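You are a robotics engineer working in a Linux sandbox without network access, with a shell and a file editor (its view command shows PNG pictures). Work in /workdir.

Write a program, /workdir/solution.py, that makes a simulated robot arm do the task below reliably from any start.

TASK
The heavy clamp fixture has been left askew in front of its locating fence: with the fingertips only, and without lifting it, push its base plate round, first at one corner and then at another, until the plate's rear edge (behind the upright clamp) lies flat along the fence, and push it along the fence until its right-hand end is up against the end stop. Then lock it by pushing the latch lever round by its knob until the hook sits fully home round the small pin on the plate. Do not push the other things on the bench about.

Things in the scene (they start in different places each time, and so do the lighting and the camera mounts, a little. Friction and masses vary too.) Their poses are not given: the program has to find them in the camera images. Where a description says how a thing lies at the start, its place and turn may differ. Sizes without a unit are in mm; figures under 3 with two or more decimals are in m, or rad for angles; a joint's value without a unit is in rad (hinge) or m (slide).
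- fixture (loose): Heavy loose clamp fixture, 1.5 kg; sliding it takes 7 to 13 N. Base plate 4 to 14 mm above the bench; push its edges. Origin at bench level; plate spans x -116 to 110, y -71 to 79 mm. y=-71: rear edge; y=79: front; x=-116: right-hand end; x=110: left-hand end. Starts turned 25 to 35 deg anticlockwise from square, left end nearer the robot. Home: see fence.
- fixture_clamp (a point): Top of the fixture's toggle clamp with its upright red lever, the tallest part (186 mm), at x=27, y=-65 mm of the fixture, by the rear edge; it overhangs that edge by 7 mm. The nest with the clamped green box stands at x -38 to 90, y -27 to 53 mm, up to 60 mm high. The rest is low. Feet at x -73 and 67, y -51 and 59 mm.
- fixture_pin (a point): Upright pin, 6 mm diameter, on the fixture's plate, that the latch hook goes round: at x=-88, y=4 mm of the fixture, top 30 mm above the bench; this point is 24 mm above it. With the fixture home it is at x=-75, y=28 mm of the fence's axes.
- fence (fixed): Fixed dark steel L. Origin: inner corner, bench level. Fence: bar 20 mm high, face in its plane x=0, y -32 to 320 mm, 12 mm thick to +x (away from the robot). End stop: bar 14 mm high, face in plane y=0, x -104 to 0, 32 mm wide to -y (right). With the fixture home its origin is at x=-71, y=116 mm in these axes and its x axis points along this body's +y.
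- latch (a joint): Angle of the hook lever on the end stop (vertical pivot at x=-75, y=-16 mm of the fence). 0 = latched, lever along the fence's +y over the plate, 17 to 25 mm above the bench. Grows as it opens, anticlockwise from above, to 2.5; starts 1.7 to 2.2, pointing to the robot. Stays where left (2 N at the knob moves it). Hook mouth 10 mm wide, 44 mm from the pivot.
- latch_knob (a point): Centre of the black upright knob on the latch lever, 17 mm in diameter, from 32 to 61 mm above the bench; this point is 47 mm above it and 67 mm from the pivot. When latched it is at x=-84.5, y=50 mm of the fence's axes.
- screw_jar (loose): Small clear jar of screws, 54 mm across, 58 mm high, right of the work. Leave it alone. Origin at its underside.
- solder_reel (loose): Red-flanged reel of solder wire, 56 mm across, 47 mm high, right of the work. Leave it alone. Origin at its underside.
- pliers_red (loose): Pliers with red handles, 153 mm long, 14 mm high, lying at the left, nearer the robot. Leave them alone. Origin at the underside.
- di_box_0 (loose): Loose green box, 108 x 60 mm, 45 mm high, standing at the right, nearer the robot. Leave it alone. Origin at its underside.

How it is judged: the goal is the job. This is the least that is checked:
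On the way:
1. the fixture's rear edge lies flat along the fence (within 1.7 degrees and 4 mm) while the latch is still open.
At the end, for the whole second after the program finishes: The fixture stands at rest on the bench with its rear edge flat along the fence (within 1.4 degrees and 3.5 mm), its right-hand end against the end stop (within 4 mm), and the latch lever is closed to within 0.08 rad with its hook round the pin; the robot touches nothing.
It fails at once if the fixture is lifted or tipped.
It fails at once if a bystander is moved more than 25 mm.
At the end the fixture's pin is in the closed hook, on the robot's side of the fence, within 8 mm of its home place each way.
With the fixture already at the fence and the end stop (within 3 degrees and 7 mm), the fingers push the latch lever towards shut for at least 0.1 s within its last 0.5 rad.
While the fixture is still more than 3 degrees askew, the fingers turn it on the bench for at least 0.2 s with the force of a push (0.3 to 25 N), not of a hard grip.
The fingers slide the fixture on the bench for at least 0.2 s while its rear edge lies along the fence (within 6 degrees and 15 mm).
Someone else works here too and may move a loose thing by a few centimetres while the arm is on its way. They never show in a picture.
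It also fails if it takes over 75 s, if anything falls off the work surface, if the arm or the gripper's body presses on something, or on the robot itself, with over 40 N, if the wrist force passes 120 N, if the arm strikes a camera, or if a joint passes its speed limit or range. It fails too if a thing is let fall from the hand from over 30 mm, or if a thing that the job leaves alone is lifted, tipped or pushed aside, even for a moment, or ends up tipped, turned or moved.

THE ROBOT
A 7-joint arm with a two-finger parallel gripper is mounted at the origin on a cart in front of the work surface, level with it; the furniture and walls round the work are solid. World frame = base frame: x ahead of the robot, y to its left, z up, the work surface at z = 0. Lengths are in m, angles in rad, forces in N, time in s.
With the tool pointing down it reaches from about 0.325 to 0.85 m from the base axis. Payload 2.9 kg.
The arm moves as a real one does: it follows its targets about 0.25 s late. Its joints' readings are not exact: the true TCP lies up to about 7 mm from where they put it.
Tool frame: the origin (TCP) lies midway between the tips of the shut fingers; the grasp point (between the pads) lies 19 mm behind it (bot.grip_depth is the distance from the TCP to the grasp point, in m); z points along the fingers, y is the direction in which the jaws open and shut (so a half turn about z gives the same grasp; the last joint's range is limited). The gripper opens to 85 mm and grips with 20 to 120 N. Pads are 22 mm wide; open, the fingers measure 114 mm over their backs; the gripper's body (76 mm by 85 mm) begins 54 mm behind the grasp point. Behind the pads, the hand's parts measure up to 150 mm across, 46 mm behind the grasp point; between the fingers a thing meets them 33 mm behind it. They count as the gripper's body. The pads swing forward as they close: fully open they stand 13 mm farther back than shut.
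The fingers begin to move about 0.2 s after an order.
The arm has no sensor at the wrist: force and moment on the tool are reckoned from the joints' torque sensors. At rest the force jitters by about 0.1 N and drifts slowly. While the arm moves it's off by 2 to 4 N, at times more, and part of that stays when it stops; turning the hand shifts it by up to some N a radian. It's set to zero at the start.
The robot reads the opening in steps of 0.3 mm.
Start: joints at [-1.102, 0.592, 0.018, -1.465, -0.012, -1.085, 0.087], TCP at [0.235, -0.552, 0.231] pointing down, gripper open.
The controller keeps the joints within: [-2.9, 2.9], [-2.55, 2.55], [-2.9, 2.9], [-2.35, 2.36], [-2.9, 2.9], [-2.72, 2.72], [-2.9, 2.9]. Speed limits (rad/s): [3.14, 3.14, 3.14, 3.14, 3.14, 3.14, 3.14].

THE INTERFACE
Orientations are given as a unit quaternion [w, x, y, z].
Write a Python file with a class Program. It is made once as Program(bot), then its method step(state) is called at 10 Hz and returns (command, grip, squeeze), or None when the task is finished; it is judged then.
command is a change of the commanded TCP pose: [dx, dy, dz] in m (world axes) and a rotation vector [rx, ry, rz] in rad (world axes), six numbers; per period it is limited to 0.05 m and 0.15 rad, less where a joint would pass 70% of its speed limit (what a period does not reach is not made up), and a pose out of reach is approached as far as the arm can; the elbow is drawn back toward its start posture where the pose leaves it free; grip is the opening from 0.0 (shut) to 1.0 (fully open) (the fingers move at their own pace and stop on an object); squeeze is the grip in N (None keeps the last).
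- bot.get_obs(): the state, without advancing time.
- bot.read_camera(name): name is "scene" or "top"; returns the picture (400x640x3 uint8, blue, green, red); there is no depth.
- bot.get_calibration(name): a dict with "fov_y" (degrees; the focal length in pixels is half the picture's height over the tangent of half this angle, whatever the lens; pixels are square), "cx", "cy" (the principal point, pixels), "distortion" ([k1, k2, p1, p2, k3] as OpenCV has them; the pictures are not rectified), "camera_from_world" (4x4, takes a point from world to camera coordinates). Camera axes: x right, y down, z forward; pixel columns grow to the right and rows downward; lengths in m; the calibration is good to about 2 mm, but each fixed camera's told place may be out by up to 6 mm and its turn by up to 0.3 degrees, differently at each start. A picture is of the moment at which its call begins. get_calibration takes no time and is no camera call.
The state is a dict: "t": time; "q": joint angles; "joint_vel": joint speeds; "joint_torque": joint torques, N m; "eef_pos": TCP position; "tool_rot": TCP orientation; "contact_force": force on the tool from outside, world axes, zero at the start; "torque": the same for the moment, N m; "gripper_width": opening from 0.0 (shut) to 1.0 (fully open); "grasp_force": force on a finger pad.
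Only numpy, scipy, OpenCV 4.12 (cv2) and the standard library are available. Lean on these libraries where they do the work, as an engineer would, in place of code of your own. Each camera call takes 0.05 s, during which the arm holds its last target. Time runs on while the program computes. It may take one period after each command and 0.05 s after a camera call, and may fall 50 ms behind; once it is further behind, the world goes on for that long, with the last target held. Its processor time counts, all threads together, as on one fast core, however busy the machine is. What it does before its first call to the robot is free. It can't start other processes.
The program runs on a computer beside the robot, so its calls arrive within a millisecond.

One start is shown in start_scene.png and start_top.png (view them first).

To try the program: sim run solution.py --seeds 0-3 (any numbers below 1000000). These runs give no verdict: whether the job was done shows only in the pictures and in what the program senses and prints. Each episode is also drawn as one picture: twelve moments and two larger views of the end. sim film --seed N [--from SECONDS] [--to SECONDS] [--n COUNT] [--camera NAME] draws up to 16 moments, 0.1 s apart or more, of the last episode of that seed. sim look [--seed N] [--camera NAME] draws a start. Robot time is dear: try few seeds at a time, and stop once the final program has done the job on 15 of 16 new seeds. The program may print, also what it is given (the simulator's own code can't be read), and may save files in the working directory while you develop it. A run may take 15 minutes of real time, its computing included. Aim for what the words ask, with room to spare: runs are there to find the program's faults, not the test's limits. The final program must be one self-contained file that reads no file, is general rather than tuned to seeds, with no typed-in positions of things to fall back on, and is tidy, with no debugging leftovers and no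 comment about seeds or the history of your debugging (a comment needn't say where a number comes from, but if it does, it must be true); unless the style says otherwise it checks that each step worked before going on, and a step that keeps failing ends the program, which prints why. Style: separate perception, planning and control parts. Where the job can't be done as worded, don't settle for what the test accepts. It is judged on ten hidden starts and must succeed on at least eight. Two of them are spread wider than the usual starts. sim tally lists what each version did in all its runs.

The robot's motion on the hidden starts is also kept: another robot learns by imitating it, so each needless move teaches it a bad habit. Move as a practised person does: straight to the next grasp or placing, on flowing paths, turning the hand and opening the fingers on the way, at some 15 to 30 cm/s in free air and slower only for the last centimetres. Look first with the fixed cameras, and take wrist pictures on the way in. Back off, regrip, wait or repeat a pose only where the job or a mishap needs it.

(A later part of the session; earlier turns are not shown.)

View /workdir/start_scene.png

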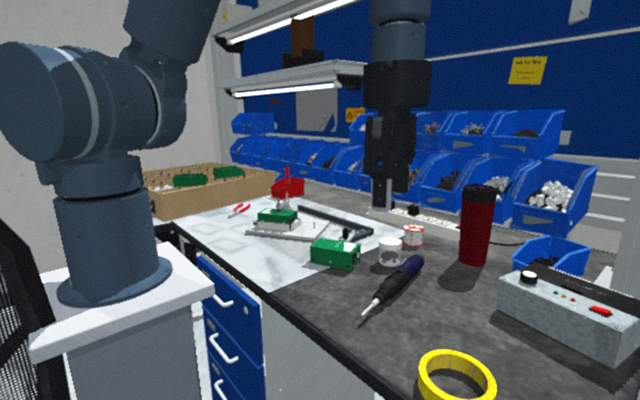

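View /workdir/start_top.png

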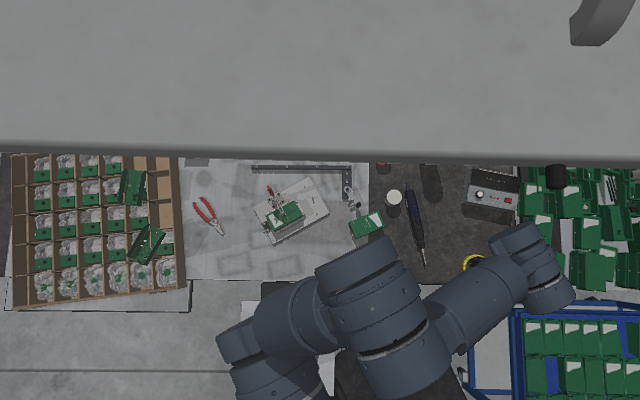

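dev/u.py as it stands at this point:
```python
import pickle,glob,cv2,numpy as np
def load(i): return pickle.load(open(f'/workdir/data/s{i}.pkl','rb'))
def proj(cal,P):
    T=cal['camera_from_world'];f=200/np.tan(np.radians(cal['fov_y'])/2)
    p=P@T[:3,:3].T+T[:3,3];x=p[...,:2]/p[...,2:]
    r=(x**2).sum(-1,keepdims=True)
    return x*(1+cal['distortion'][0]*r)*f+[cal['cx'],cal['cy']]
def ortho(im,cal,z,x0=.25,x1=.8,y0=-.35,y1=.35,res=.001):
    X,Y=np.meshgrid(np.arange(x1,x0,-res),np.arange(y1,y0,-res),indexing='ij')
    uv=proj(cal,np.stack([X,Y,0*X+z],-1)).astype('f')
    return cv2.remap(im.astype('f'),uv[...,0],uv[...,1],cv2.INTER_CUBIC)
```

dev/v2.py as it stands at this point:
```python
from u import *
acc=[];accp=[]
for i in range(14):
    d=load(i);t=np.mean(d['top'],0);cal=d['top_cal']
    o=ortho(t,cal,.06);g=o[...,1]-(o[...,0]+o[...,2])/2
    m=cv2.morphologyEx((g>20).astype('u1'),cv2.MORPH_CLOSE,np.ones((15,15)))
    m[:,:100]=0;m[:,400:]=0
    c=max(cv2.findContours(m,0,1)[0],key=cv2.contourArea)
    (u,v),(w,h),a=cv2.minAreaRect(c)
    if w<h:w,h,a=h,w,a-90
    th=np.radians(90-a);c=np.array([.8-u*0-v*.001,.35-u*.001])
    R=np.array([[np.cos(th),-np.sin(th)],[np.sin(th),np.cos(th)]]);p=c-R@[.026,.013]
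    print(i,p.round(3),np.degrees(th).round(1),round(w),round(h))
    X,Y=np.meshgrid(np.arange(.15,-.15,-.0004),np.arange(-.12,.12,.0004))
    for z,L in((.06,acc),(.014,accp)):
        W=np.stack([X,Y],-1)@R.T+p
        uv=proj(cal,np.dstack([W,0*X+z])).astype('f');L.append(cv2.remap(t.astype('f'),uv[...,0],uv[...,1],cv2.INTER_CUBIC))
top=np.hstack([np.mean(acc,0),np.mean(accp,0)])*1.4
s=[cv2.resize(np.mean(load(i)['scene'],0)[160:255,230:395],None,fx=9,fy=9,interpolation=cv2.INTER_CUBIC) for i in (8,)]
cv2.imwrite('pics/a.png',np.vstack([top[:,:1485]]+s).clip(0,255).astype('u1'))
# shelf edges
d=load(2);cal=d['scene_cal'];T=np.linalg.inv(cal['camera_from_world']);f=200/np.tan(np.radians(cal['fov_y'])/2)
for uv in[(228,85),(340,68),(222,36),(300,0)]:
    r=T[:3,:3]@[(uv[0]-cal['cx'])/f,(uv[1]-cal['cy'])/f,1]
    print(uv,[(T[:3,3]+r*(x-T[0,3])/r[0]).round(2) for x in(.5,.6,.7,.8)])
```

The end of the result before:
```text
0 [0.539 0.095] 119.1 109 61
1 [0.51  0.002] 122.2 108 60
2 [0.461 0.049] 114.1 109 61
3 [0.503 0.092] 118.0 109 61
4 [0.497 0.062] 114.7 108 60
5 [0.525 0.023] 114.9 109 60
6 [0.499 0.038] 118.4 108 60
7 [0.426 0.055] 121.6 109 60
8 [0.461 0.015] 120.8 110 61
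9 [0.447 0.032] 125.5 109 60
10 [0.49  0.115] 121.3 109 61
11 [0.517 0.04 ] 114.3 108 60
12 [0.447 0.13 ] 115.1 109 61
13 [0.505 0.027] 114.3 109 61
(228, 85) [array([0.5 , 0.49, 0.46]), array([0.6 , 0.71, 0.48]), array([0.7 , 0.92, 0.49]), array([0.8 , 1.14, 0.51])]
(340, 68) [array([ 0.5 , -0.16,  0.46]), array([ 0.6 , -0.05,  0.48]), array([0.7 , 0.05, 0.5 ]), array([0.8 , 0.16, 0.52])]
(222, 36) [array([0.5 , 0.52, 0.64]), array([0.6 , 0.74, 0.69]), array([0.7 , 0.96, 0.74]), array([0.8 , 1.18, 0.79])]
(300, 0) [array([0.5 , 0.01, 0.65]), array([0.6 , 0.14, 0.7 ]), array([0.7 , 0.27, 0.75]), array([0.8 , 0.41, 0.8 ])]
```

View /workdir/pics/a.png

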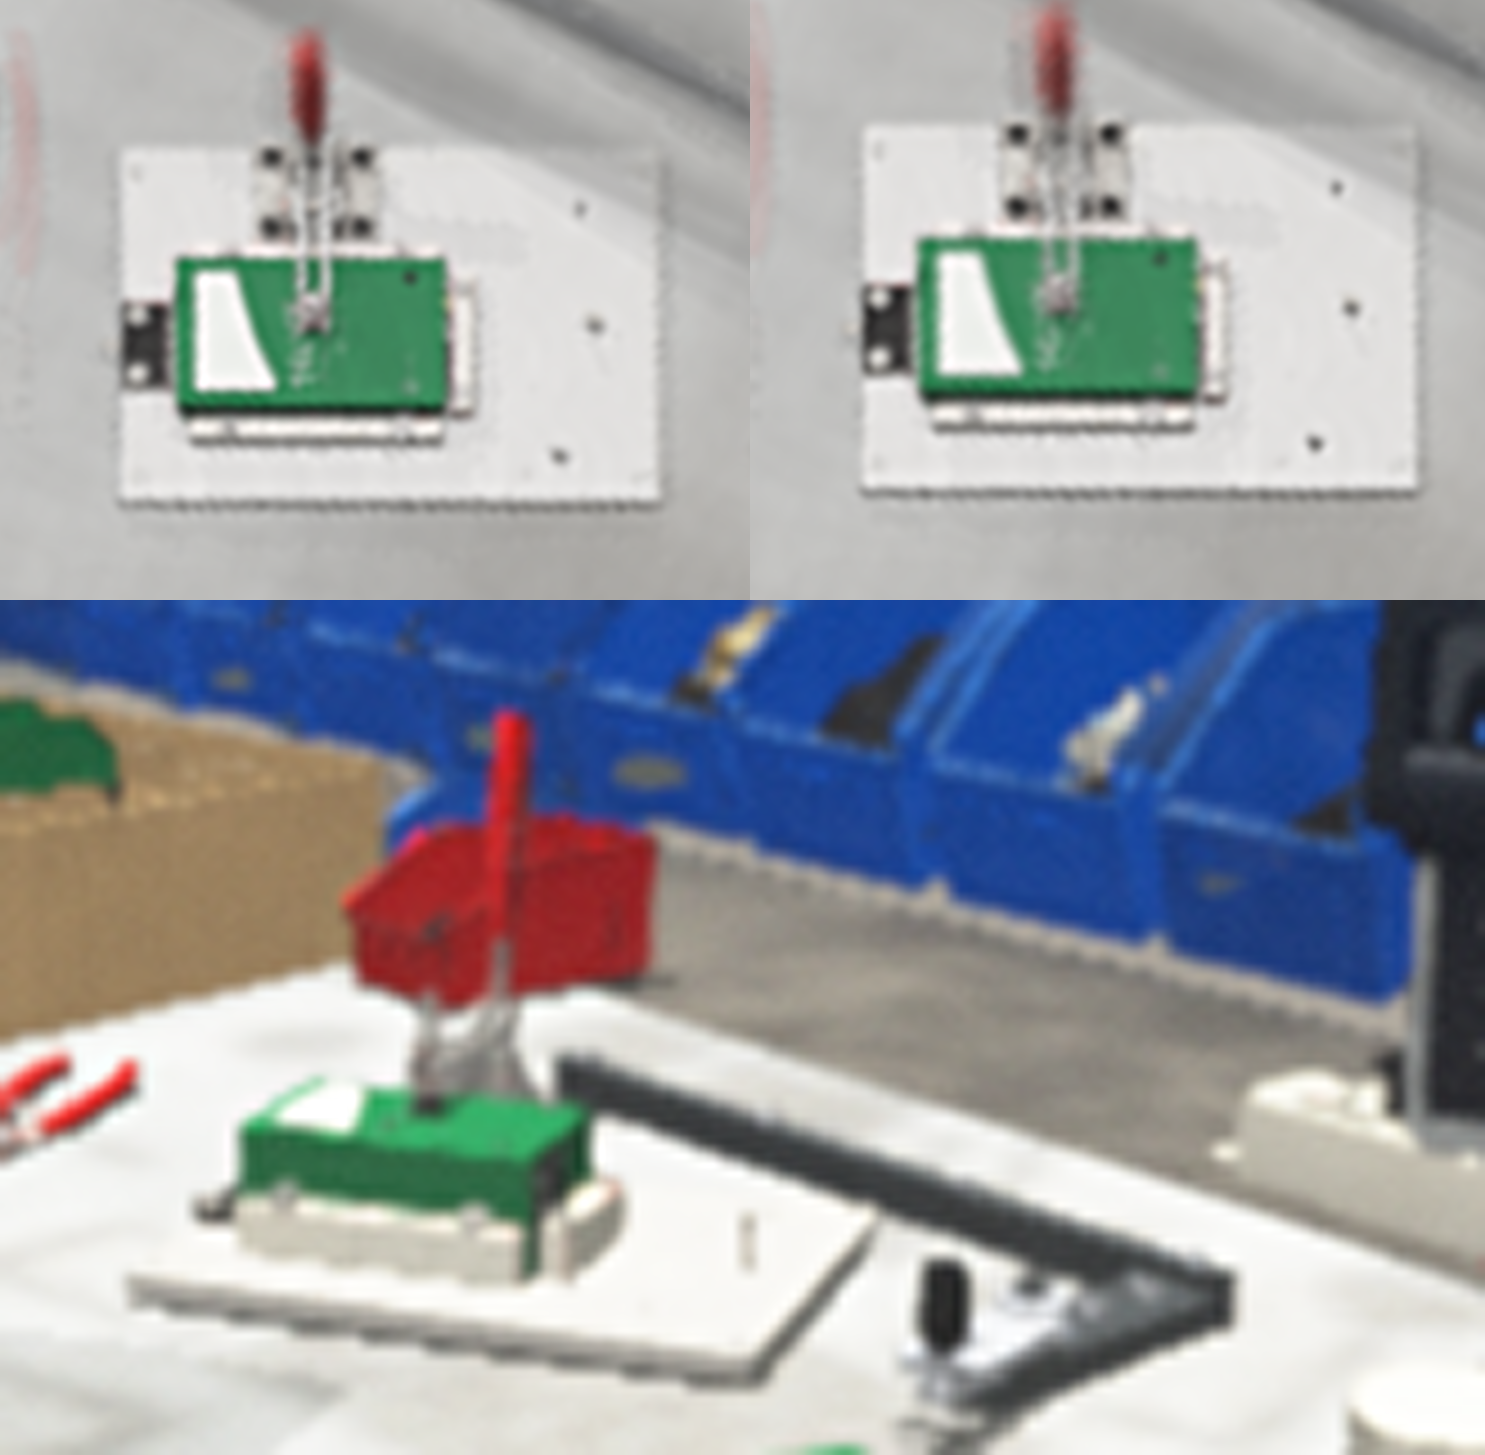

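```bash
cd /workdir; cat > dev/p1.py <<'E'
"""Square a clamp fixture against its fence, slide it to the end stop and latch it.

Perception fits edge models of the fixture, fence and latch to the two fixed cameras.
Planning turns their poses into fingertip strokes.  Control follows those strokes and
ends them by feel.  Program strings the steps together and checks each one.

A planar pose is (x, y, yaw).  Lengths are in m unless marked, angles in rad.
"""
from collections import namedtuple

import cv2
import numpy as np
from scipy.ndimage import correlate1d, gaussian_filter1d
from scipy.optimize import least_squares
from scipy.spatial.transform import Rotation

cv2.setNumThreads(1)

MM = 1e-3
DEG = np.pi / 180

# The fixture, in its own axes.
PLATE_RIGHT, PLATE_LEFT, PLATE_REAR, PLATE_FRONT = -0.116, 0.110, -0.071, 0.079
BOX_CENTRE = np.array([0.028, 0.013, 0.050])
# The fence and latch, in the fence's axes.
HOME = np.array([-0.071, 0.116, np.pi / 2])
PIVOT = np.array([-0.075, -0.016])
KNOB = np.array([-0.0095, 0.066])       # from the pivot, with the latch shut
KNOB_RADIUS = 0.0085


class Failure(Exception):
    """A step cannot be done; the message says why."""


def heading(angle):
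    return np.stack([np.cos(angle), np.sin(angle)], axis=-1)


def wrap(angle):
    return (angle + np.pi) % (2 * np.pi) - np.pi


def place(pose, points):
    """Body points (2D or 3D) in the parent's axes; poses and points broadcast."""
    pose, points = np.asarray(pose, float), np.asarray(points, float)
    c, s = np.cos(pose[..., 2]), np.sin(pose[..., 2])
    x = pose[..., 0] + c * points[..., 0] - s * points[..., 1]
    y = pose[..., 1] + s * points[..., 0] + c * points[..., 1]
    height = [np.broadcast_to(points[..., 2], x.shape)] if points.shape[-1] == 3 else []
    return np.stack([x, y] + height, axis=-1)


def local(pose, points):
    """2D points of the parent in the body's axes."""
    return place([0, 0, -pose[2]], np.asarray(points)[..., :2] - pose[:2])


def compose(parent, child):
    return np.append(place(parent, child[:2]), parent[2] + child[2])


def relative(parent, pose):
    return np.append(local(parent, pose[:2]), wrap(pose[2] - parent[2]))


def lever_pose(fence, latch):
    return compose(fence, np.append(PIVOT, latch))


# ------------------------------------------------------------------ perception

GREEN, RED, DARK, THIN_DARK = range(4)


class Camera:
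    """A fixed camera, with a small correction to its told mount."""

    MOUNT_SIGMA = np.array([0.15 * DEG] * 3 + [3 * MM] * 3)

    def __init__(self, calibration, height):
        self.from_world = np.asarray(calibration["camera_from_world"], float)
        self.focal = height / 2 / np.tan(calibration["fov_y"] * DEG / 2)
        self.centre = np.array([calibration["cx"], calibration["cy"]])
        self.distortion = np.asarray(calibration["distortion"], float)
        self.correct(np.zeros(6))

    def correct(self, correction):
        """Set the mount correction: a rotation vector and a shift, in camera axes."""
        self.correction = np.array(correction, float)
        turn = cv2.Rodrigues(self.correction[:3])[0]
        self.rotation = turn @ self.from_world[:3, :3]
        self.shift = turn @ self.from_world[:3, 3] + self.correction[3:]

    def project(self, points):
        """Like cv2.projectPoints, but without its Jacobian, which is slow for a search."""
        p = points @ self.rotation.T + self.shift
        x, y = p[..., 0] / p[..., 2], p[..., 1] / p[..., 2]
        k1, k2, p1, p2, k3 = self.distortion
        r2 = x * x + y * y
        gain = 1 + r2 * (k1 + r2 * (k2 + r2 * k3)) + 2 * (p1 * y + p2 * x)
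        return np.stack([x * gain + p2 * r2, y * gain + p1 * r2], -1) * self.focal + self.centre

    def point_at_height(self, pixel, z):
        matrix = np.array([[self.focal, 0, self.centre[0]], [0, self.focal, self.centre[1]],
                           [0, 0, 1]])
        xy = cv2.undistortPoints(np.array([[pixel]], float), matrix, self.distortion).ravel()
        ray = self.rotation.T @ np.append(xy, 1)
        eye = -self.rotation.T @ self.shift
        return eye + ray * (z - eye[2]) / ray[2]


class Outline:
    """Sample points on the lines of a body that show in one camera.

    Each line is (start, end, side, channel, count), in mm.  The channel is higher on
    `side` of an edge; a stripe is a thin line on which it peaks, `side` pointing across.
    """

    def __init__(self, edges=(), stripes=()):
        rows = []
        for is_stripe, lines in enumerate((edges, stripes)):
            for start, end, side, channel, count in lines:
                span = np.subtract(end, start)
                for share in (np.arange(count) + 0.5) / count:
                    rows.append(((start + share * span) * MM, span / np.linalg.norm(span) * MM,
                                 np.multiply(side, MM), channel, bool(is_stripe)))
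        self.points, self.along, self.side, self.channel, self.is_stripe = map(np.array, zip(*rows))


X, Y, Z = np.eye(3)
FIXTURE_OUTLINE = {
    "top": Outline(edges=[
        ((-24, -17, 60), (16, -17, 60), Y, GREEN, 6),           # clamped box
        ((40, -17, 60), (56, -17, 60), Y, GREEN, 3),
        ((-24, 43, 50), (40, 43, 50), -Y, GREEN, 9),
        ((-26, -14, 60), (-26, 40, 60), X, GREEN, 9),
        ((82, -14, 60), (82, 40, 60), -X, GREEN, 9),
        ((-110, 79, 14), (104, 79, 14), Y, DARK, 20),           # plate
        ((-110, -71, 14), (-5, -71, 14), -Y, DARK, 8),
        ((60, -71, 14), (104, -71, 14), -Y, DARK, 4),
        ((-116, -65, 14), (-116, 73, 14), -X, DARK, 10),
        ((110, -65, 14), (110, -12, 14), X, DARK, 5),
        ((110, 38, 14), (110, 73, 14), X, DARK, 4)]),
    "scene": Outline(edges=[
        ((-24, -17, 60), (-2, -17, 60), -Z, GREEN, 4),          # clamped box
        ((82, 43, 40), (82, 43, 58), -X, GREEN, 5),
        ((-26, -17, 42), (-26, -17, 58), Y, GREEN, 4),
        ((-20, 43, 36), (76, 43, 36), Z, GREEN, 12),
        ((-110, 79, 14), (104, 79, 14), -Z, DARK, 30),          # plate
        ((-116, -62, 14), (-116, 70, 14), -Z, DARK, 18),
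        ((110, 79, 6), (110, 79, 12), -X, DARK, 2),
        ((26, -64, 186), (28, -62, 186), -Z, RED, 3)],          # clamp lever
        stripes=[((27, -65, 150), (27, -65, 180), X + Y, RED, 8)]),
}
FENCE_OUTLINE = {
    "top": Outline(edges=[
        ((-100, 0, 14), (-5, 0, 14), -Y, DARK, 14),             # end stop
        ((-62, -32, 14), (5, -32, 14), Y, DARK, 10),
        ((-104, -10, 7), (-104, -2, 7), X, DARK, 3),
        ((2, 320, 20), (10, 320, 20), -Y, THIN_DARK, 2)],
        stripes=[((4, 10, 14), (4, 315, 14), X, THIN_DARK, 24)]),   # fence bar
    "scene": Outline(edges=[
        ((12, -25, 20), (12, 315, 20), -Z, DARK, 30),           # fence bar
        ((0, 70, 0), (0, 290, 0), Z, DARK, 20),
        ((0, 320, 6), (0, 320, 19), -Y, DARK, 4),
        ((12, -32, 2), (12, -32, 18), -X, DARK, 5),
        ((-70, -32, 0), (8, -32, 0), Z, DARK, 10)]),            # end stop
}
LEVER_OUTLINE = {
    "top": Outline(stripes=[
        ((-9.5, 63, 55), (-9.5, 69, 55), X, DARK, 4),           # knob
        ((-12.5, 66, 55), (-6.5, 66, 55), Y, DARK, 4),
        ((0, -1, 27), (0, 1, 27), X, THIN_DARK, 3),             # pivot screw
        ((-1, 0, 27), (1, 0, 27), Y, THIN_DARK, 3)]),
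    "scene": Outline(stripes=[((-9.5, 66, 38), (-9.5, 66, 56), X + 0.3 * Y, DARK, 6)]),
}

Matches = namedtuple("Matches", "points pixels normals")


class View:
    """One picture, split into the colour channels in which outlines are sought."""

    STEP = 0.5          # px between samples of a profile
    MIN_CONTRAST = 0.04
    EDGE_KERNEL = np.array([-1, -1, 0, 1, 1]) / 2
    STRIPE_KERNEL = np.array([-1, -1, -1, -1, 0, 1, 2, 2, 2, 1, 0, -1, -1, -1, -1]) / 8

    def __init__(self, camera, picture):
        self.camera = camera
        blue, green, red = cv2.split(cv2.GaussianBlur(picture.astype(np.float32), (3, 3), 0.6))
        dark = -cv2.log((blue + green + red) / 3 + 100) * 2
        self.channels = [np.maximum(green - np.maximum(red, (red + blue) / 2), 0) / 60,
                         np.maximum(red - green, 0) / 120,
                         dark,
                         cv2.morphologyEx(dark, cv2.MORPH_TOPHAT, np.ones((9, 9), np.uint8))]
        self.channels[GREEN][blue > green + 10] = 0

    def _projected(self, outline, pose):
        """Pixels of the outline's points and the unit normals to its lines there."""
        pixels, ahead, beside = (self.camera.project(place(pose, outline.points + offset))
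                                 for offset in (0, outline.along, outline.side))
        normals = (ahead - pixels)[:, ::-1] * [1, -1]
        normals[np.sum(normals * (beside - pixels), axis=1) < 0] *= -1
        return pixels, normals / np.linalg.norm(normals, axis=1, keepdims=True)

    def _sample(self, outline, pixels):
        """Each point's channel at pixels[point, sample]."""
        pixels = pixels.astype(np.float32)
        values = np.empty(pixels.shape[:2], np.float32)
        for channel in np.unique(outline.channel):
            rows = outline.channel == channel
            values[rows] = cv2.remap(self.channels[channel], pixels[rows], None, cv2.INTER_LINEAR,
                                     borderMode=cv2.BORDER_REPLICATE)
        return values

    def score(self, outline, poses):
        """How well the outline shows at each of some similar poses, from -1 to 1."""
        normals = self._projected(outline, poses.mean(axis=0))[1][:, None]
        pixels = self.camera.project(place(poses[None], outline.points[:, None]))
        stripe = outline.is_stripe[:, None]
        offset = normals * np.where(stripe, 3.5, 1.0)[..., None]
        low, middle, high = (self._sample(outline, pixels + k * offset) for k in (-1, 0, 1))
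        contrast = np.where(stripe, middle - np.maximum(low, high), high - low)
        return np.tanh(contrast / 0.5).mean(axis=0)

    def search(self, outline, guess, reach, step, turn, turn_step):
        """The best pose on a grid round the guess, and its score."""
        shifts = np.arange(-reach, reach + step / 2, step)
        grid = np.stack(np.meshgrid(shifts, shifts, [0.0]), -1).reshape(-1, 3) + guess
        found = []
        for yaw in np.arange(-turn, turn + turn_step / 2, turn_step):
            poses = grid + [0, 0, yaw]
            scores = self.score(outline, poses)
            found.append((poses[scores.argmax()], scores.max()))
        return max(found, key=lambda item: item[1])

    def match(self, outline, pose, reach):
        """Where the outline's lines really are, within `reach` px of where the pose puts them."""
        pixels, normals = self._projected(outline, pose)
        margin = len(self.STRIPE_KERNEL) // 2
        count = int(reach / self.STEP) + margin
        offsets = np.arange(-count, count + 1) * self.STEP
        profiles = self._sample(outline, pixels[:, None] + normals[:, None] * offsets[:, None])
        response = np.where(outline.is_stripe[:, None], correlate1d(profiles, self.STRIPE_KERNEL),
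                            correlate1d(profiles, self.EDGE_KERNEL))[:, margin:-margin]
        best = response[:, 1:-1].argmax(axis=1) + 1
        before, peak, after = (response[np.arange(len(best)), best + k] for k in (-1, 0, 1))
        seen = (peak > self.MIN_CONTRAST) & (peak >= before) & (peak >= after)
        fraction = (after - before) / np.maximum(2 * (2 * peak - before - after), 1e-6)
        pixels = pixels + normals * (offsets[margin + best] + fraction * self.STEP)[:, None]
        return Matches(outline.points[seen], pixels[seen], normals[seen])

    def misfit(self, matches, pose):
        """Distance in px from each matched line to where the pose puts it."""
        pixels = self.camera.project(place(pose, matches.points))
        return np.sum((pixels - matches.pixels) * matches.normals, axis=1)

    def support(self, outline, pose):
        """The share of the outline that is found where the pose puts it."""
        misfit = self.misfit(self.match(outline, pose, 2.0), pose)
        return np.sum(np.abs(misfit) < 0.7) / len(outline.points)

    def green_patches(self, z):
        """Where green patches of about the clamped box's size lie, if they are at height z."""
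        mask = (self.channels[GREEN] > 0.3).astype(np.uint8)
        _, _, stats, centres = cv2.connectedComponentsWithStats(mask)
        return [self.camera.point_at_height(centre, z)[:2]
                for area, centre in zip(stats[1:, cv2.CC_STAT_AREA], centres[1:])
                if 100 < area < 1500]


class Perception:
    """Keeps the poses of the fixture and fence and the angle of the latch."""

    PIXEL_SIGMA = 0.4
    MIN_SUPPORT = 0.55

    def __init__(self, bot):
        self.bot = bot
        self.cameras = {}
        self.fixture = self.fence = self.latch = None

    def _look(self, name):
        picture = self.bot.read_camera(name)
        if name not in self.cameras:
            self.cameras[name] = Camera(self.bot.get_calibration(name), picture.shape[0])
        return View(self.cameras[name], picture)

    def survey(self):
        """Find everything and register the two cameras with each other; True if that worked.

        The scene camera sees all of the work but at a grazing angle, so its mount error
        matters; the top camera places things well but may not see the fence.
        """
        self.cameras.clear()
        views = {name: self._look(name) for name in ("scene", "top")}
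        scene, top = views["scene"], views["top"]
        rough = self._find_fixture(scene, HOME[2] + 30 * DEG)
        if rough is None:
            return False
        self.fixture, _ = top.search(FIXTURE_OUTLINE["top"], rough, 0.06, 0.004, 6 * DEG, 3 * DEG)
        seen, expected = (scene.camera.project(place(pose, BOX_CENTRE))
                          for pose in (rough, self.fixture))
        right, down = (seen - expected) / scene.camera.focal
        scene.camera.correct([-down, right, 0, 0, 0, 0])
        self.fence = self._find_fence(scene)
        self.latch = self._find_latch(views, np.arange(0, 2.5, 0.05))
        for reach in (3.0, 2.0):
            self._fit_all(views, reach)
        return (scene.support(FIXTURE_OUTLINE["scene"], self.fixture) > self.MIN_SUPPORT
                and scene.support(FENCE_OUTLINE["scene"], self.fence) > self.MIN_SUPPORT)

    def track(self, guess=None):
        """Update the fixture's pose from a new scene picture; True if it was seen."""
        view = self._look("scene")
        outline = FIXTURE_OUTLINE["scene"]
        guess = self.fixture if guess is None else guess
        pose = self._fit_fixture(view, guess)
        if view.support(outline, pose) < 0.75:
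            moved = self._find_fixture(view, guess[2], near=guess[:2])
            if moved is not None:
                pose = max(pose, moved, key=lambda candidate: view.support(outline, candidate))
        if view.support(outline, pose) < self.MIN_SUPPORT:
            return False
        self.fixture = pose
        return True

    def _find_fixture(self, view, yaw, near=None):
        """Try the fixture's outline at each green patch that could be its box."""
        found = []
        for patch in view.green_patches(BOX_CENTRE[2]):
            origin = patch - place([0, 0, yaw], BOX_CENTRE[:2])
            if np.linalg.norm(origin) < 0.9 and (near is None
                                                 or np.linalg.norm(origin - near) < 0.15):
                found.append(view.search(FIXTURE_OUTLINE["scene"], np.append(origin, yaw),
                                         0.024, 0.006, 24 * DEG, 4 * DEG))
        if not found:
            return None
        return self._fit_fixture(view, max(found, key=lambda item: item[1])[0])

    def _fit_fixture(self, view, pose):
        for reach in (3.0, 2.0):
            matches = view.match(FIXTURE_OUTLINE["scene"], pose, reach)
            if len(matches.points) < 10:
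                break
            pose = least_squares(lambda p: view.misfit(matches, p), pose, loss="cauchy",
                                 f_scale=self.PIXEL_SIGMA, x_scale=[MM, MM, DEG],
                                 ftol=1e-3, max_nfev=12).x
        return pose

    def _find_fence(self, view):
        """Search behind the fixture, round where the fence would be if the fixture were home."""
        outline = FENCE_OUTLINE["scene"]
        guess = np.append(self.fixture[:2] - HOME[:2] + [0.07, -0.05], 0.0)
        rough, _ = view.search(outline, guess, 0.104, 0.008, 15 * DEG, 3 * DEG)
        return view.search(outline, rough, 0.024, 0.003, 3 * DEG, 1 * DEG)[0]

    def _find_latch(self, views, angles):
        """The angle at which the knob, an upright black stripe or dot, shows best."""
        poses = np.array([lever_pose(self.fence, angle) for angle in angles])
        scores = sum(view.score(LEVER_OUTLINE[name], poses) for name, view in views.items())
        return angles[scores.argmax()]

    def _fit_all(self, views, reach):
        """Refine all poses and both camera mounts together."""
        def bodies(v):
            return v[0:3], v[3:6], lever_pose(v[3:6], v[6])

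        def residuals(v):
            mounts = v[7:].reshape(-1, 6)
            for view, mount in zip(views.values(), mounts):
                view.camera.correct(mount)
            misfit = np.concatenate([view.misfit(found, pose)
                                     for view, row in zip(views.values(), matches)
                                     for found, pose in zip(row, bodies(v))]) / self.PIXEL_SIGMA
            robust = np.sign(misfit) * np.sqrt(np.log1p(misfit ** 2))
            # Neighbouring samples share their errors, hence the reduced weight.
            return np.append(0.5 * robust, mounts / Camera.MOUNT_SIGMA)

        start = np.concatenate([self.fixture, self.fence, [self.latch]]
                               + [view.camera.correction for view in views.values()])
        outlines = FIXTURE_OUTLINE, FENCE_OUTLINE, LEVER_OUTLINE
        matches = [[view.match(outline[name], pose, reach)
                    for outline, pose in zip(outlines, bodies(start))]
                   for name, view in views.items()]
        scale = np.concatenate([[MM, MM, DEG] * 2, [DEG], np.tile(Camera.MOUNT_SIGMA, len(views))])
        best = least_squares(residuals, start, x_scale=scale, ftol=1e-3, max_nfev=8).x
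        self.fixture, self.fence, self.latch = best[0:3], best[3:6], best[6]
        for view, mount in zip(views.values(), best[7:].reshape(-1, 6)):
            view.camera.correct(mount)
E
cat > dev/t1.py <<'E'
from u import load
from p1 import *
import time,sys
np.set_printoptions(suppress=True,precision=1,linewidth=200)
class B:
    def __init__(s,d):s.d=d;s.k=0
    def read_camera(s,n):return s.d[n][s.k]
    def get_calibration(s,n):return s.d[n+'_cal']
res={};ims=[]
for i in range(14):
    b=B(load(i));P=Perception(b);t=time.process_time();ok=P.survey();t=time.process_time()-t
    sup=[];row=[]
    for n in('top','scene'):
        v=P._look(n);x0,y0=(225,140) if n=='top' else(230,150)
        im=cv2.resize(b.d[n][0][y0:y0+110,x0:x0+160],None,fx=6,fy=6,interpolation=cv2.INTER_CUBIC)
        for k,(O,p) in enumerate(((FIXTURE_OUTLINE,P.fixture),(FENCE_OUTLINE,P.fence),(LEVER_OUTLINE,lever_pose(P.fence,P.latch)))):
            sup.append(round(v.support(O[n],p)*100));m=v.match(O[n],p,2);r=v.misfit(m,p)
            o=O[n];grp=np.cumsum(np.r_[0,(np.abs(np.diff(np.c_[o.along,o.side,o.channel],axis=0)).sum(1)>1e-6)])
            for pt,e in zip(m.points,r):
                j=np.abs(o.points-pt).sum(1).argmin();j0=np.argmax(grp==grp[j]);res.setdefault((n,k,int(grp[j]),str(o.points[j0]*1e3),str(o.side[j]*1e3)),[]).append(-e)
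            for q in v.camera.project(place(p,o.points)):cv2.circle(im,tuple(((q-[x0,y0]+.5)*6).astype(int).tolist()),2,(255,0,255),-1)
        row.append(im)
    ims.append(np.hstack(row))
    f=P.fixture.copy();b.k=1;t2=time.process_time();P.track();t2=time.process_time()-t2;S=np.array([1e3,1e3,1/DEG]);e1=(P.fixture-f)*S
    t3=time.process_time();P.track(f+[.03,-.02,.1]);t3=time.process_time()-t3
    print(i,ok,'%.2f %.3f %.3f'%(t,t2,t3),f*S,P.fence*S,relative(P.fence,f)*S,round(P.latch,2),sup,e1,(P.fixture-f)*S,P.cameras['scene'].correction/Camera.MOUNT_SIGMA)
for k in sorted(res):print(k,len(res[k]),'%.2f %.2f'%(np.median(res[k]),np.std(res[k])))
cv2.imwrite('pics/a.png',np.vstack([ims[i] for i in(1,9,11)]))
E
python3 dev/t1.py
```

View /workdir/pics/a.png

```text
0 False 0.20 0.009 0.027 [544.   98.  118.9] [ 671.6 -106.3   -3.3] [-139.2  196.5  122.3] 2.0 [60, 25, 86, 92, 30, 100] [-0.1  0.1 -0.4] [-0.1  0.1 -0.4] [ 0.1 -0.   0.2 -0.1 -0.1  0.3]
1 False 0.24 0.008 0.025 [517.9  -0.8 122.2] [ 667.8 -163.     1.7] [-144.9  166.6  120.5] 2.1 [54, 13, 57, 94, 36, 100] [ 0.1  0.1 -0.3] [-0.   0.1 -0.3] [-0.4  0.6 -0.   0.7  0.6  0.3]
2 True 0.21 0.009 0.028 [459.7  52.9 113.8] [ 591.9 -141.    -2.5] [-140.6  187.9  116.3] 1.87 [84, 79, 57, 88, 70, 100] [ 0.2  0.4 -0.2] [ 0.2  0.4 -0.1] [-0.6 -0.4  0.6 -0.7  0.7  0.3]
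3 False 0.20 0.008 0.027 [504.9  97.9 118.1] [651.  -72.9   0. ] [-146.1  170.9  118.1] 2.13 [66, 19, 50, 83, 32, 100] [ 0.3  0.1 -0.3] [ 0.4  0.1 -0.3] [-0.8 -0.3  0.3 -0.6  0.6  0.7]
4 False 0.20 0.008 0.025 [502.2  64.2 114.7] [ 632.5 -112.8   -3.1] [-139.6  169.8  117.8] 2.21 [54, 21, 71, 88, 45, 100] [-0.   0.1  0. ] [-0.   0.1  0. ] [-0.4 -0.1 -0.1 -0.1  0.2  0.3]
5 False 0.24 0.009 0.026 [530.2  25.8 115.5] [ 669.3 -146.3   -0.3] [-139.9  171.5  115.8] 1.78 [51, 94, 71, 86, 51, 100] [ 0.5  0.5 -0.2] [ 0.6  0.5 -0.1] [-1.  -0.2  0.4 -0.1  0.4  0.5]
6 True 0.23 0.009 0.027 [502.1  42.1 118. ] [ 637.3 -141.4   -0.4] [-136.5  182.5  118.5] 2.08 [61, 94, 93, 91, 55, 100] [-0.2  0.1 -0.2] [-0.2  0.1 -0.2] [ 0.2 -0.2 -0.3 -0.4 -0.3  0.5]
7 True 0.23 0.008 0.025 [427.6  57.7 121.1] [ 566.7 -138.6   -0.9] [-142.1  194.1  122. ] 2.12 [66, 70, 79, 88, 59, 100] [ 0.6 -0.2  0.1] [ 0.6 -0.2  0.1] [-0.9 -0.1  0.3 -0.3  0.8  0.5]
8 False 0.21 0.008 0.025 [464.5  16.2 121.1] [ 609.7 -148.1    2. ] [-139.3  169.3  119.1] 1.8 [61, 96, 71, 87, 51, 100] [-0.2 -0.1 -0.1] [-0.1 -0.1 -0. ] [-0.2  0.  -0.2 -0.   0.2  0.3]
9 True 0.21 0.009 0.027 [446.   36.6 125.5] [ 591.4 -154.4    2.1] [-138.2  196.3  123.4] 1.77 [67, 98, 79, 88, 59, 100] [-0.4  0.1 -0.1] [-0.4  0.1 -0.1] [ 0.  -0.6 -0.1 -0.8  0.2  0.2]
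10 True 0.20 0.010 0.026 [495.9 117.8 120.8] [632.4 -42.8  -2. ] [-141.9  155.9  122.8] 1.95 [64, 58, 100, 81, 64, 100] [-0.   0.5 -0.5] [-0.   0.5 -0.5] [ 0.2  0.2 -0.1  0.  -0.5  0.4]
11 False 0.22 0.027 0.034 [518.6  37.9 113.1] [ 652.3 -164.6   -2.1] [-140.9  197.6  115.2] 2.2 [66, 81, 64, 50, 90, 100] [0. 0. 0.] [0. 0. 0.] [-0.6  0.   0.3 -0.1  0.8 -0.1]
12 False 0.28 0.012 0.040 [450.5 130.9 115.1] [587.1 -36.6  -2.2] [-142.9  162.1  117.3] 2.19 [63, 98, 86, 85, 49, 100] [ 0.2  0.2 -0.1] [ 0.2  0.2 -0.1] [-1.1  0.1  0.2  0.1  1.   0.3]
13 False 0.30 0.008 0.027 [507.2  30.9 114.9] [ 645.6 -170.6   -2.4] [-146.7  195.5  117.3] 2.25 [71, 26, 79, 92, 43, 100] [-0.   0.  -0.4] [ 0.   0.  -0.4] [-0.5 -0.3 -0.1 -0.4  0.4  0.3]
('scene', 0, 0, '[-21.2 -17.   60. ]', '[-0. -0. -1.]') 56 0.42 0.20
('scene', 0, 1, '[82.  43.  41.8]', '[-1. -0. -0.]') 70 0.77 0.34
('scene', 0, 2, '[-26. -17.  44.]', '[0. 1. 0.]') 50 0.33 0.54
('scene', 0, 3, '[-16.  43.  36.]', '[0. 0. 1.]') 166 0.31 0.53
('scene', 0, 4, '[-106.4   79.    14. ]', '[-0. -0. -1.]') 413 0.05 0.37
('scene', 0, 5, '[-116.   -58.3   14. ]', '[-0. -0. -1.]') 252 -0.06 0.22
('scene', 0, 6, '[110.   79.    7.5]', '[-1. -0. -0.]') 19 1.25 0.32
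('scene', 0, 7, '[ 26.3 -63.7 186. ]', '[-0. -0. -1.]') 42 -0.23 0.28
('scene', 0, 8, '[ 27.  -65.  151.9]', '[1. 1. 0.]') 112 -0.05 0.31
('scene', 1, 0, '[ 12.  -19.3  20. ]', '[-0. -0. -1.]') 420 0.34 0.37
('scene', 1, 1, '[ 0.  75.5  0. ]', '[0. 0. 1.]') 241 1.16 0.38
('scene', 1, 2, '[  0.  320.    7.6]', '[-0. -1. -0.]') 44 0.37 0.54
('scene', 1, 3, '[ 12.  -32.    3.6]', '[-1. -0. -0.]') 70 -0.14 0.36
('scene', 1, 4, '[-66.1 -32.    0. ]', '[0. 0. 1.]') 140 0.68 0.49
('scene', 2, 0, '[-9.5 66.  39.5]', '[1.  0.3 0. ]') 84 -0.01 0.12
('top', 0, 0, '[-20.7 -17.   60. ]', '[0. 1. 0.]') 126 0.66 0.31
('top', 0, 1, '[-20.4  43.   50. ]', '[-0. -1. -0.]') 126 -0.08 0.26
('top', 0, 2, '[-26. -11.  60.]', '[1. 0. 0.]') 126 -0.01 0.13
('top', 0, 3, '[ 82. -11.  60.]', '[-1. -0. -0.]') 126 0.02 0.12
('top', 0, 4, '[-104.7   79.    14. ]', '[0. 1. 0.]') 280 -0.78 0.31
('top', 0, 5, '[-103.4  -71.    14. ]', '[-0. -1. -0.]') 133 -0.50 0.48
('top', 0, 6, '[-116.   -58.1   14. ]', '[-1. -0. -0.]') 123 -0.46 0.35
('top', 0, 7, '[110.  -59.7  14. ]', '[1. 0. 0.]') 121 -0.91 0.37
('top', 1, 0, '[-96.6   0.   14. ]', '[-0. -1. -0.]') 161 -0.18 0.28
('top', 1, 1, '[-58.6 -32.   14. ]', '[0. 1. 0.]') 95 -0.39 0.44
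('top', 1, 2, '[-104.    -8.7    7. ]', '[1. 0. 0.]') 42 -0.40 0.26
('top', 1, 3, '[  4. 320.  20.]', '[-0. -1. -0.]') 11 0.21 0.50
('top', 1, 4, '[ 4.  16.4 14. ]', '[1. 0. 0.]') 201 -0.02 0.33
('top', 2, 0, '[-9.5 63.8 55. ]', '[1. 0. 0.]') 41 0.13 0.76
('top', 2, 1, '[-11.8  66.   55. ]', '[0. 1. 0.]') 56 -0.28 0.27
('top', 2, 2, '[ 0.  -0.7 27. ]', '[1. 0. 0.]') 52 -0.40 0.28
('top', 2, 3, '[-0.7  0.  27. ]', '[0. 1. 0.]') 26 -0.14 0.14
```

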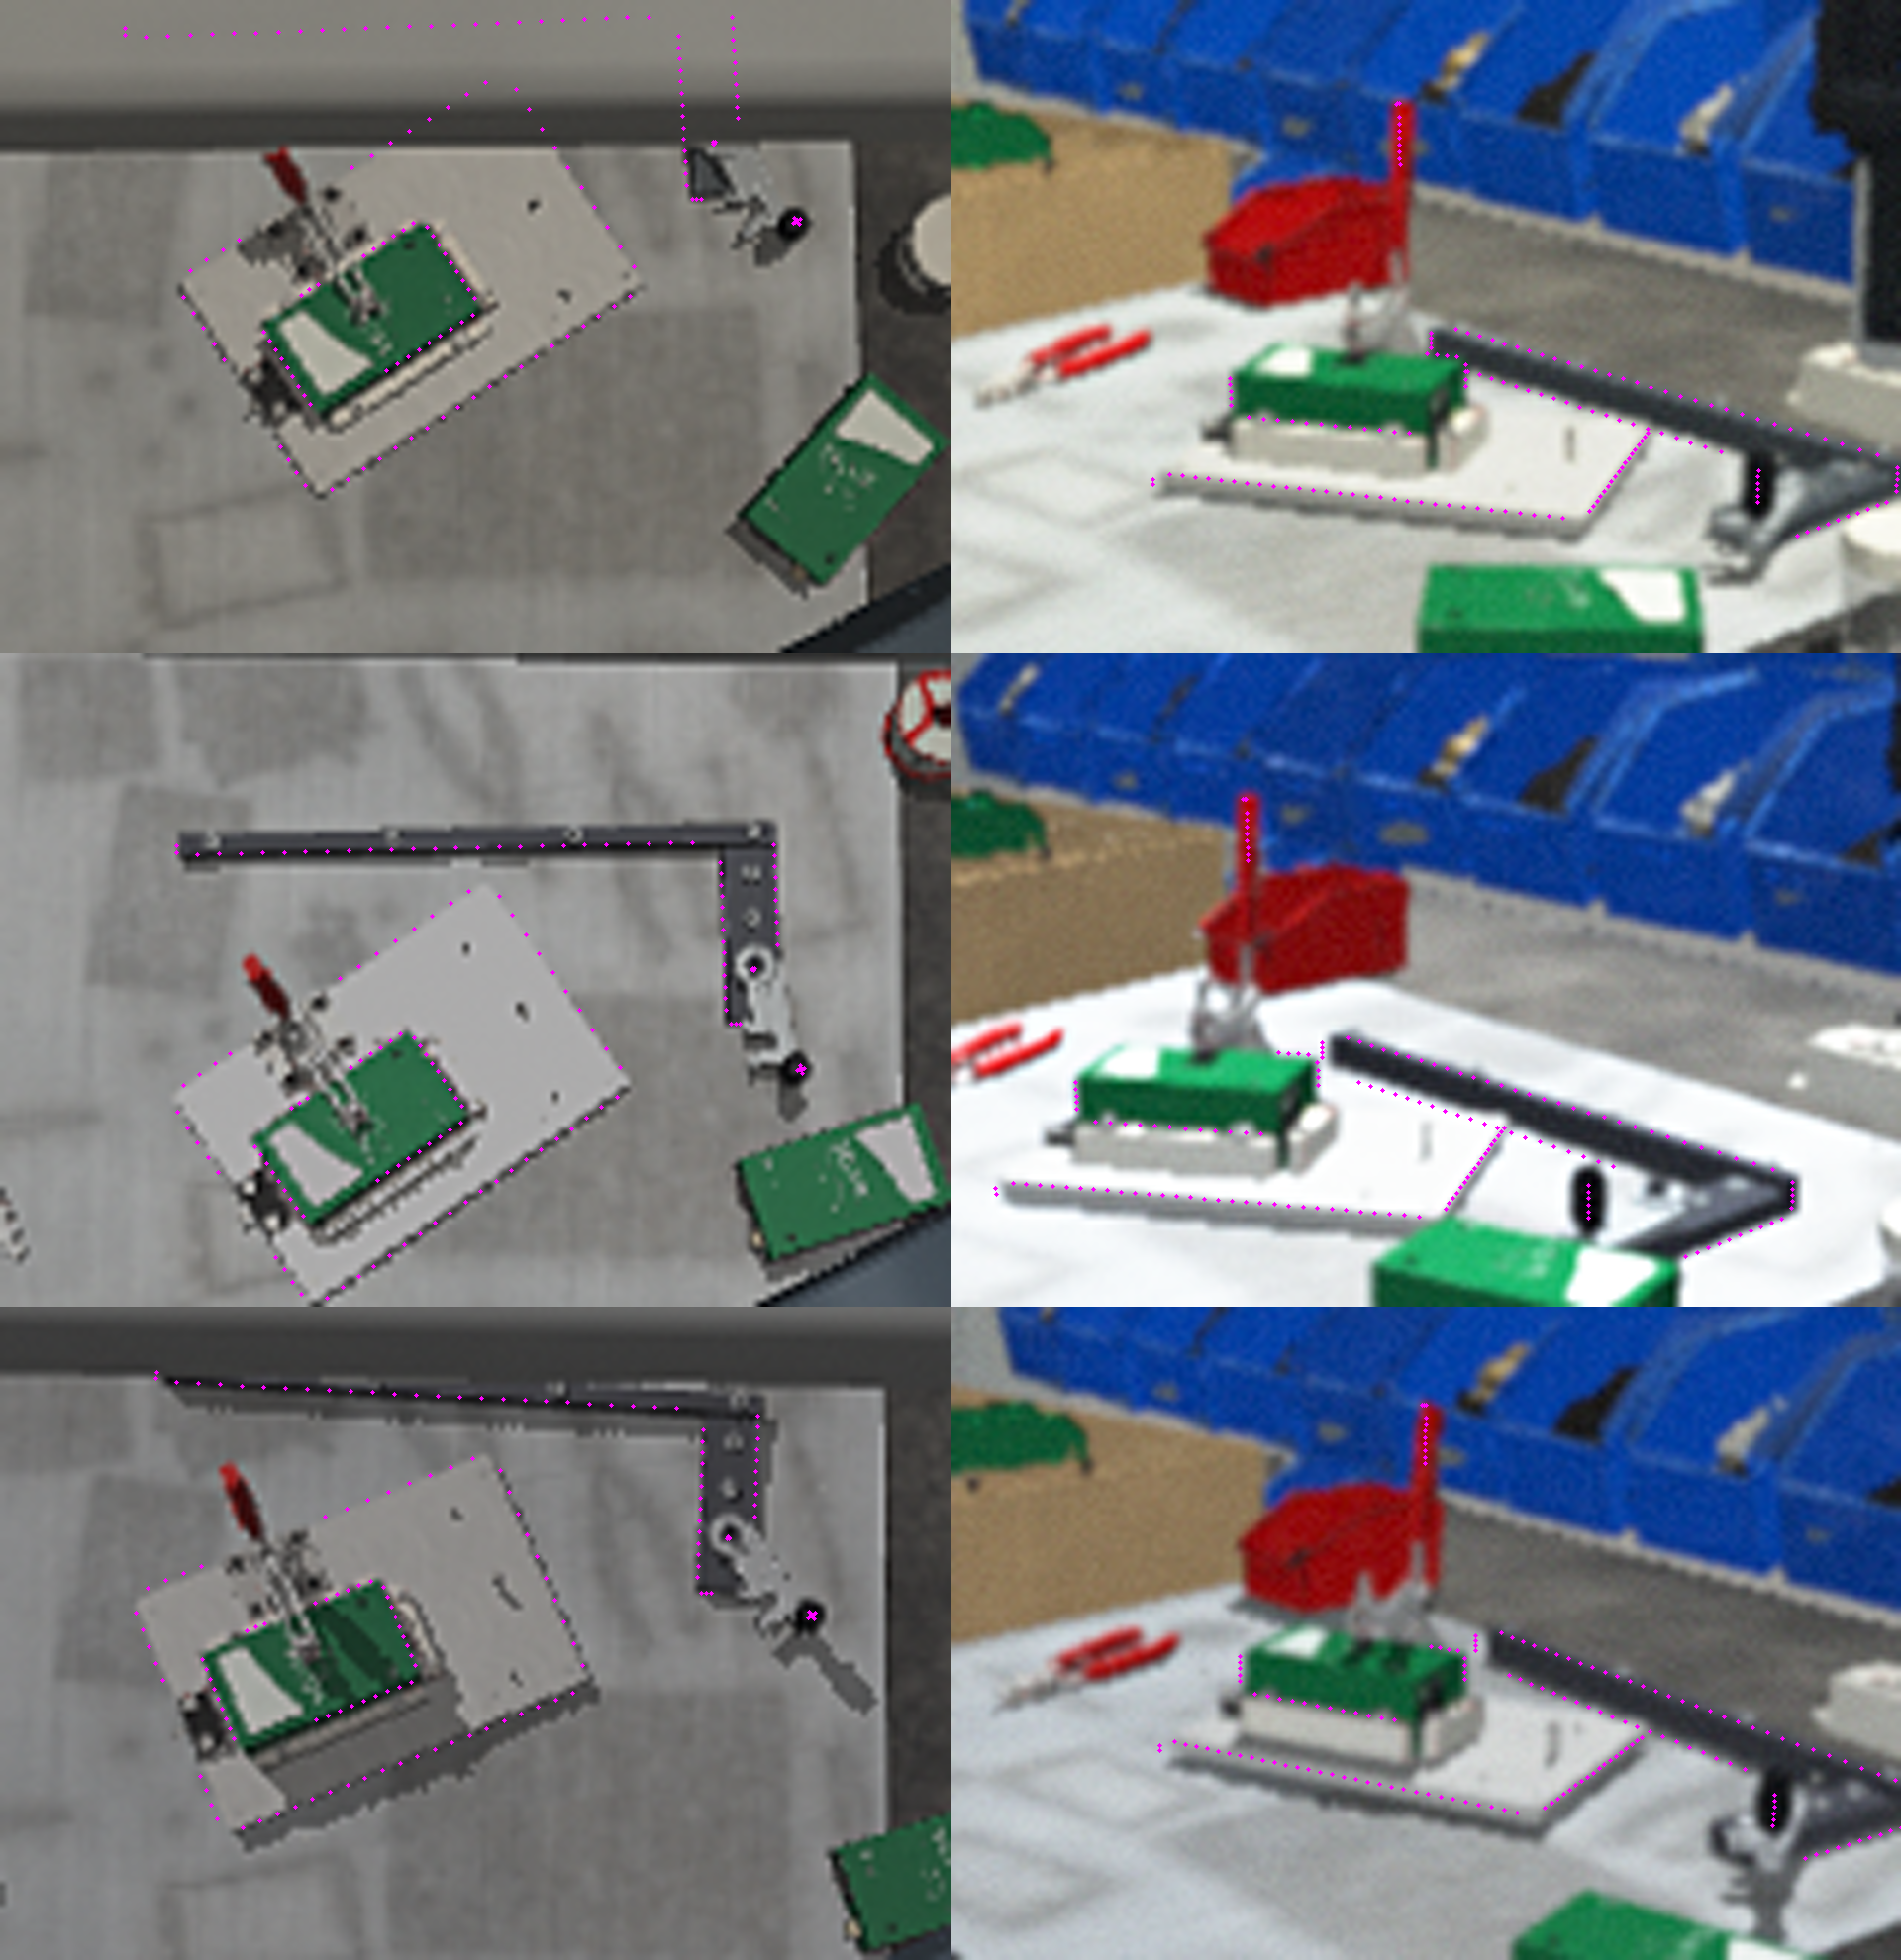

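```bash
cd /workdir; python3 - <<'E'
s=open('dev/p1.py').read()
s=s.replace("""    MIN_CONTRAST = 0.04
""","""    BLEED = 0.6         # px by which bright areas spread into dark ones
    MIN_CONTRAST = 0.04
""")
s=s.replace("""        pixels = pixels + normals * (offsets[margin + best] + fraction * self.STEP)[:, None]
""","""        bleed = self.BLEED * ((outline.channel == DARK) & ~outline.is_stripe)
        pixels = pixels + normals * (offsets[margin + best] + fraction * self.STEP - bleed)[:, None]
""")
s=s.replace("""        seen, expected = (scene.camera.project(place(pose, BOX_CENTRE))
                          for pose in (rough, self.fixture))
        right, down = (seen - expected) / scene.camera.focal
        scene.camera.correct([-down, right, 0, 0, 0, 0])
""","""        self._aim(scene.camera, rough)
        self._aim(scene.camera, scene.search(FIXTURE_OUTLINE["scene"], self.fixture,
                                             0.03, 0.002, 0, DEG)[0])
""")
s=s.replace("""    def _find_fixture(""","""    def _aim(self, camera, apparent):
        \"\"\"Turn a camera's model so that it puts the fixture where its picture shows it.\"\"\"
        seen, expected = (camera.project(place(pose, BOX_CENTRE))
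                          for pose in (apparent, self.fixture))
        right, down = (seen - expected) / camera.focal
        camera.correct(camera.correction + [-down, right, 0, 0, 0, 0])

    def _find_fixture(""")
s=s.replace("((-24, -17, 60), (16, -17, 60), Y","((-24, -15, 60), (16, -15, 60), Y").replace("((40, -17, 60), (56, -17, 60)","((40, -15, 60), (56, -15, 60)")
s=s.replace("((-24, -17, 60), (-2, -17, 60)","((-24, -15, 59), (-2, -15, 59)").replace("((82, 43, 40), (82, 43, 58)","((80, 43, 40), (80, 43, 57)").replace("((-26, -17, 42), (-26, -17, 58)","((-25, -15, 42), (-25, -15, 57)")
s=s.replace("""Z, GREEN, 12),
""","""Z, GREEN, 12),
        ((-20, 43, 59), (76, 43, 59), -Z, DARK, 12),
""")
open('dev/p1.py','w').write(s)
E
python3 dev/t1.py
```

```text
0 True 0.27 0.011 0.030 [543.8  97.8 119. ] [ 670.1 -105.1   -3.2] [-137.4  195.7  122.2] 2.03 [43, 21, 57, 97, 75, 100] [ 0.6  1.4 -0.6] [ 0.6  1.3 -0.6] [ 0.2 -0.1  1.  -0.1 -0.4  0.2]
1 True 0.23 0.007 0.027 [521.1   2.4 122. ] [ 671.6 -165.8    3.2] [-141.   176.3  118.8] 1.99 [45, 0, 71, 93, 96, 100] [ 0.1  0.2 -0.2] [ 0.   0.2 -0.2] [-0.5  0.5 -0.   0.6  0.5  0.3]
2 True 0.20 0.009 0.028 [459.   51.8 113.7] [ 592.  -141.8   -2.3] [-140.6  188.   116. ] 1.86 [43, 64, 71, 94, 86, 100] [-0.1  0.5 -0.2] [-0.1  0.5 -0.2] [-0.1 -0.5  0.5 -0.7  0.3 -0. ]
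3 True 0.23 0.010 0.026 [505.5  98.  118.3] [652.4 -72.5   0.8] [-144.6  172.5  117.5] 2.09 [44, 13, 64, 91, 97, 100] [-0.1  1.2 -0.6] [-0.1  1.2 -0.6] [-0.6 -0.4  0.3 -0.5  0.3  0.6]
4 True 0.23 0.009 0.028 [502.3  65.1 115.1] [ 635.  -111.9   -2.2] [-139.3  171.7  117.3] 2.16 [43, 2, 71, 90, 100, 100] [ 0.1  0.7 -0.4] [ 0.1  0.8 -0.4] [-0.2  0.   0.2 -0.1 -0.1  0.5]
5 True 0.24 0.011 0.027 [530.7  26.  116.3] [ 670.7 -144.    -0.4] [-141.1  169.   116.7] 1.78 [49, 72, 64, 94, 58, 100] [-0.1  1.7 -1. ] [-0.1  1.7 -1. ] [-0.5 -0.   0.6 -0.1  0.4  0.5]
6 True 0.22 0.008 0.028 [502.5  43.  118.1] [ 639.  -142.6   -0.2] [-137.2  185.1  118.3] 2.04 [43, 62, 86, 94, 100, 100] [-0.1  0.6 -0.4] [-0.1  0.5 -0.4] [ 0.4 -0.2 -0.1 -0.5 -0.5  0.5]
7 True 0.23 0.008 0.026 [427.8  58.2 121. ] [ 566.3 -141.1   -1.4] [-143.4  195.8  122.4] 2.11 [43, 51, 64, 89, 100, 100] [ 0.1  0.2 -0. ] [ 0.1  0.2 -0. ] [-0.5  0.1  0.4 -0.4  0.6  0.4]
8 True 0.22 0.009 0.027 [464.8  16.  120.8] [ 610.3 -148.8    2. ] [-139.6  169.8  118.8] 1.78 [46, 68, 64, 91, 100, 100] [-0.6  0.6 -0.1] [-0.6  0.6 -0.1] [ 0.1  0.1 -0.3 -0.  -0.1  0.1]
9 True 0.22 0.009 0.028 [445.3  37.  125.3] [ 591.  -157.9    2. ] [-138.9  199.8  123.3] 1.73 [43, 74, 64, 94, 96, 100] [-0.4  0.2 -0.1] [-0.4  0.2 -0.1] [ 0.4 -0.5 -0.2 -0.7 -0.1  0. ]
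10 True 0.22 0.010 0.028 [496.4 117.5 120.9] [633.1 -45.6  -1.7] [-141.6  158.8  122.7] 1.91 [41, 32, 100, 84, 94, 100] [-0.1  2.1 -0.9] [ 0.1  2.2 -0.7] [ 0.6  0.2  0.1  0.1 -0.7  0.3]
11 False 0.24 0.027 0.028 [517.7  34.7 114.4] [ 650.2 -166.9   -2.3] [-140.5  196.1  116.8] 2.18 [43, 75, 64, 38, 90, 100] [0. 0. 0.] [0. 0. 0.] [-0.4  0.3  0.   0.1  0.8 -0.6]
12 True 0.21 0.009 0.028 [451.4 131.4 114.9] [588.5 -35.3  -2. ] [-142.9  161.8  116.9] 2.18 [41, 72, 100, 89, 96, 100] [-0.2  0.7 -0. ] [-0.2  0.7 -0. ] [-0.8  0.1 -0.2  0.1  0.7  0.4]
13 True 0.22 0.010 0.028 [508.   32.2 114.9] [ 649.2 -171.4   -1.2] [-145.4  200.6  116.1] 2.17 [46, 6, 100, 97, 100, 100] [ 0.2  0.3 -0.4] [ 0.2  0.3 -0.4] [-0.4 -0.3  0.2 -0.5  0.2  0.5]
('scene', 0, 0, '[-21.2 -15.   59. ]', '[-0. -0. -1.]') 56 0.41 0.26
('scene', 0, 1, '[80.  43.  41.7]', '[-1. -0. -0.]') 70 0.13 0.24
('scene', 0, 2, '[-25.  -15.   43.9]', '[0. 1. 0.]') 53 0.01 0.61
('scene', 0, 3, '[-16.  43.  36.]', '[0. 0. 1.]') 168 -0.17 0.59
('scene', 0, 4, '[-16.  43.  59.]', '[-0. -0. -1.]') 582 -0.03 0.35
('scene', 0, 5, '[-116.   -58.3   14. ]', '[-0. -0. -1.]') 249 -0.29 0.42
('scene', 0, 6, '[110.   79.    7.5]', '[-1. -0. -0.]') 27 0.57 0.33
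('scene', 0, 7, '[ 26.3 -63.7 186. ]', '[-0. -0. -1.]') 42 0.06 0.22
('scene', 0, 8, '[ 27.  -65.  151.9]', '[1. 1. 0.]') 112 -0.04 0.32
('scene', 1, 0, '[ 12.  -19.3  20. ]', '[-0. -0. -1.]') 419 0.25 0.27
('scene', 1, 1, '[ 0.  75.5  0. ]', '[0. 0. 1.]') 275 0.29 0.29
('scene', 1, 2, '[  0.  320.    7.6]', '[-0. -1. -0.]') 52 0.10 0.29
('scene', 1, 3, '[ 12.  -32.    3.6]', '[-1. -0. -0.]') 70 -0.29 0.41
('scene', 1, 4, '[-66.1 -32.    0. ]', '[0. 0. 1.]') 140 -0.03 0.44
('scene', 2, 0, '[-9.5 66.  39.5]', '[1.  0.3 0. ]') 84 -0.03 0.14
('top', 0, 0, '[-20.7 -15.   60. ]', '[0. 1. 0.]') 126 0.11 0.37
('top', 0, 1, '[-20.4  43.   50. ]', '[-0. -1. -0.]') 126 -0.09 0.38
('top', 0, 2, '[-26. -11.  60.]', '[1. 0. 0.]') 126 -0.09 0.21
('top', 0, 3, '[ 82. -11.  60.]', '[-1. -0. -0.]') 126 0.13 0.19
('top', 0, 4, '[-104.7   79.    14. ]', '[0. 1. 0.]') 280 -1.30 0.41
('top', 0, 5, '[-103.4  -71.    14. ]', '[-0. -1. -0.]') 127 -1.17 0.41
('top', 0, 6, '[-116.   -58.1   14. ]', '[-1. -0. -0.]') 122 -0.98 0.40
('top', 0, 7, '[110.  -59.7  14. ]', '[1. 0. 0.]') 111 -1.56 0.35
('top', 1, 0, '[-96.6   0.   14. ]', '[-0. -1. -0.]') 160 -0.74 0.60
('top', 1, 1, '[-58.6 -32.   14. ]', '[0. 1. 0.]') 92 -0.77 0.65
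('top', 1, 2, '[-104.    -8.7    7. ]', '[1. 0. 0.]') 42 -1.15 0.47
('top', 1, 3, '[  4. 320.  20.]', '[-0. -1. -0.]') 10 0.01 0.26
('top', 1, 4, '[ 4.  16.4 14. ]', '[1. 0. 0.]') 200 -0.06 0.33
('top', 2, 0, '[-9.5 63.8 55. ]', '[1. 0. 0.]') 49 0.28 0.80
('top', 2, 1, '[-11.8  66.   55. ]', '[0. 1. 0.]') 56 -0.21 0.37
('top', 2, 2, '[ 0.  -0.7 27. ]', '[1. 0. 0.]') 56 -0.14 0.46
('top', 2, 3, '[-0.7  0.  27. ]', '[0. 1. 0.]') 28 -0.11 0.19
```

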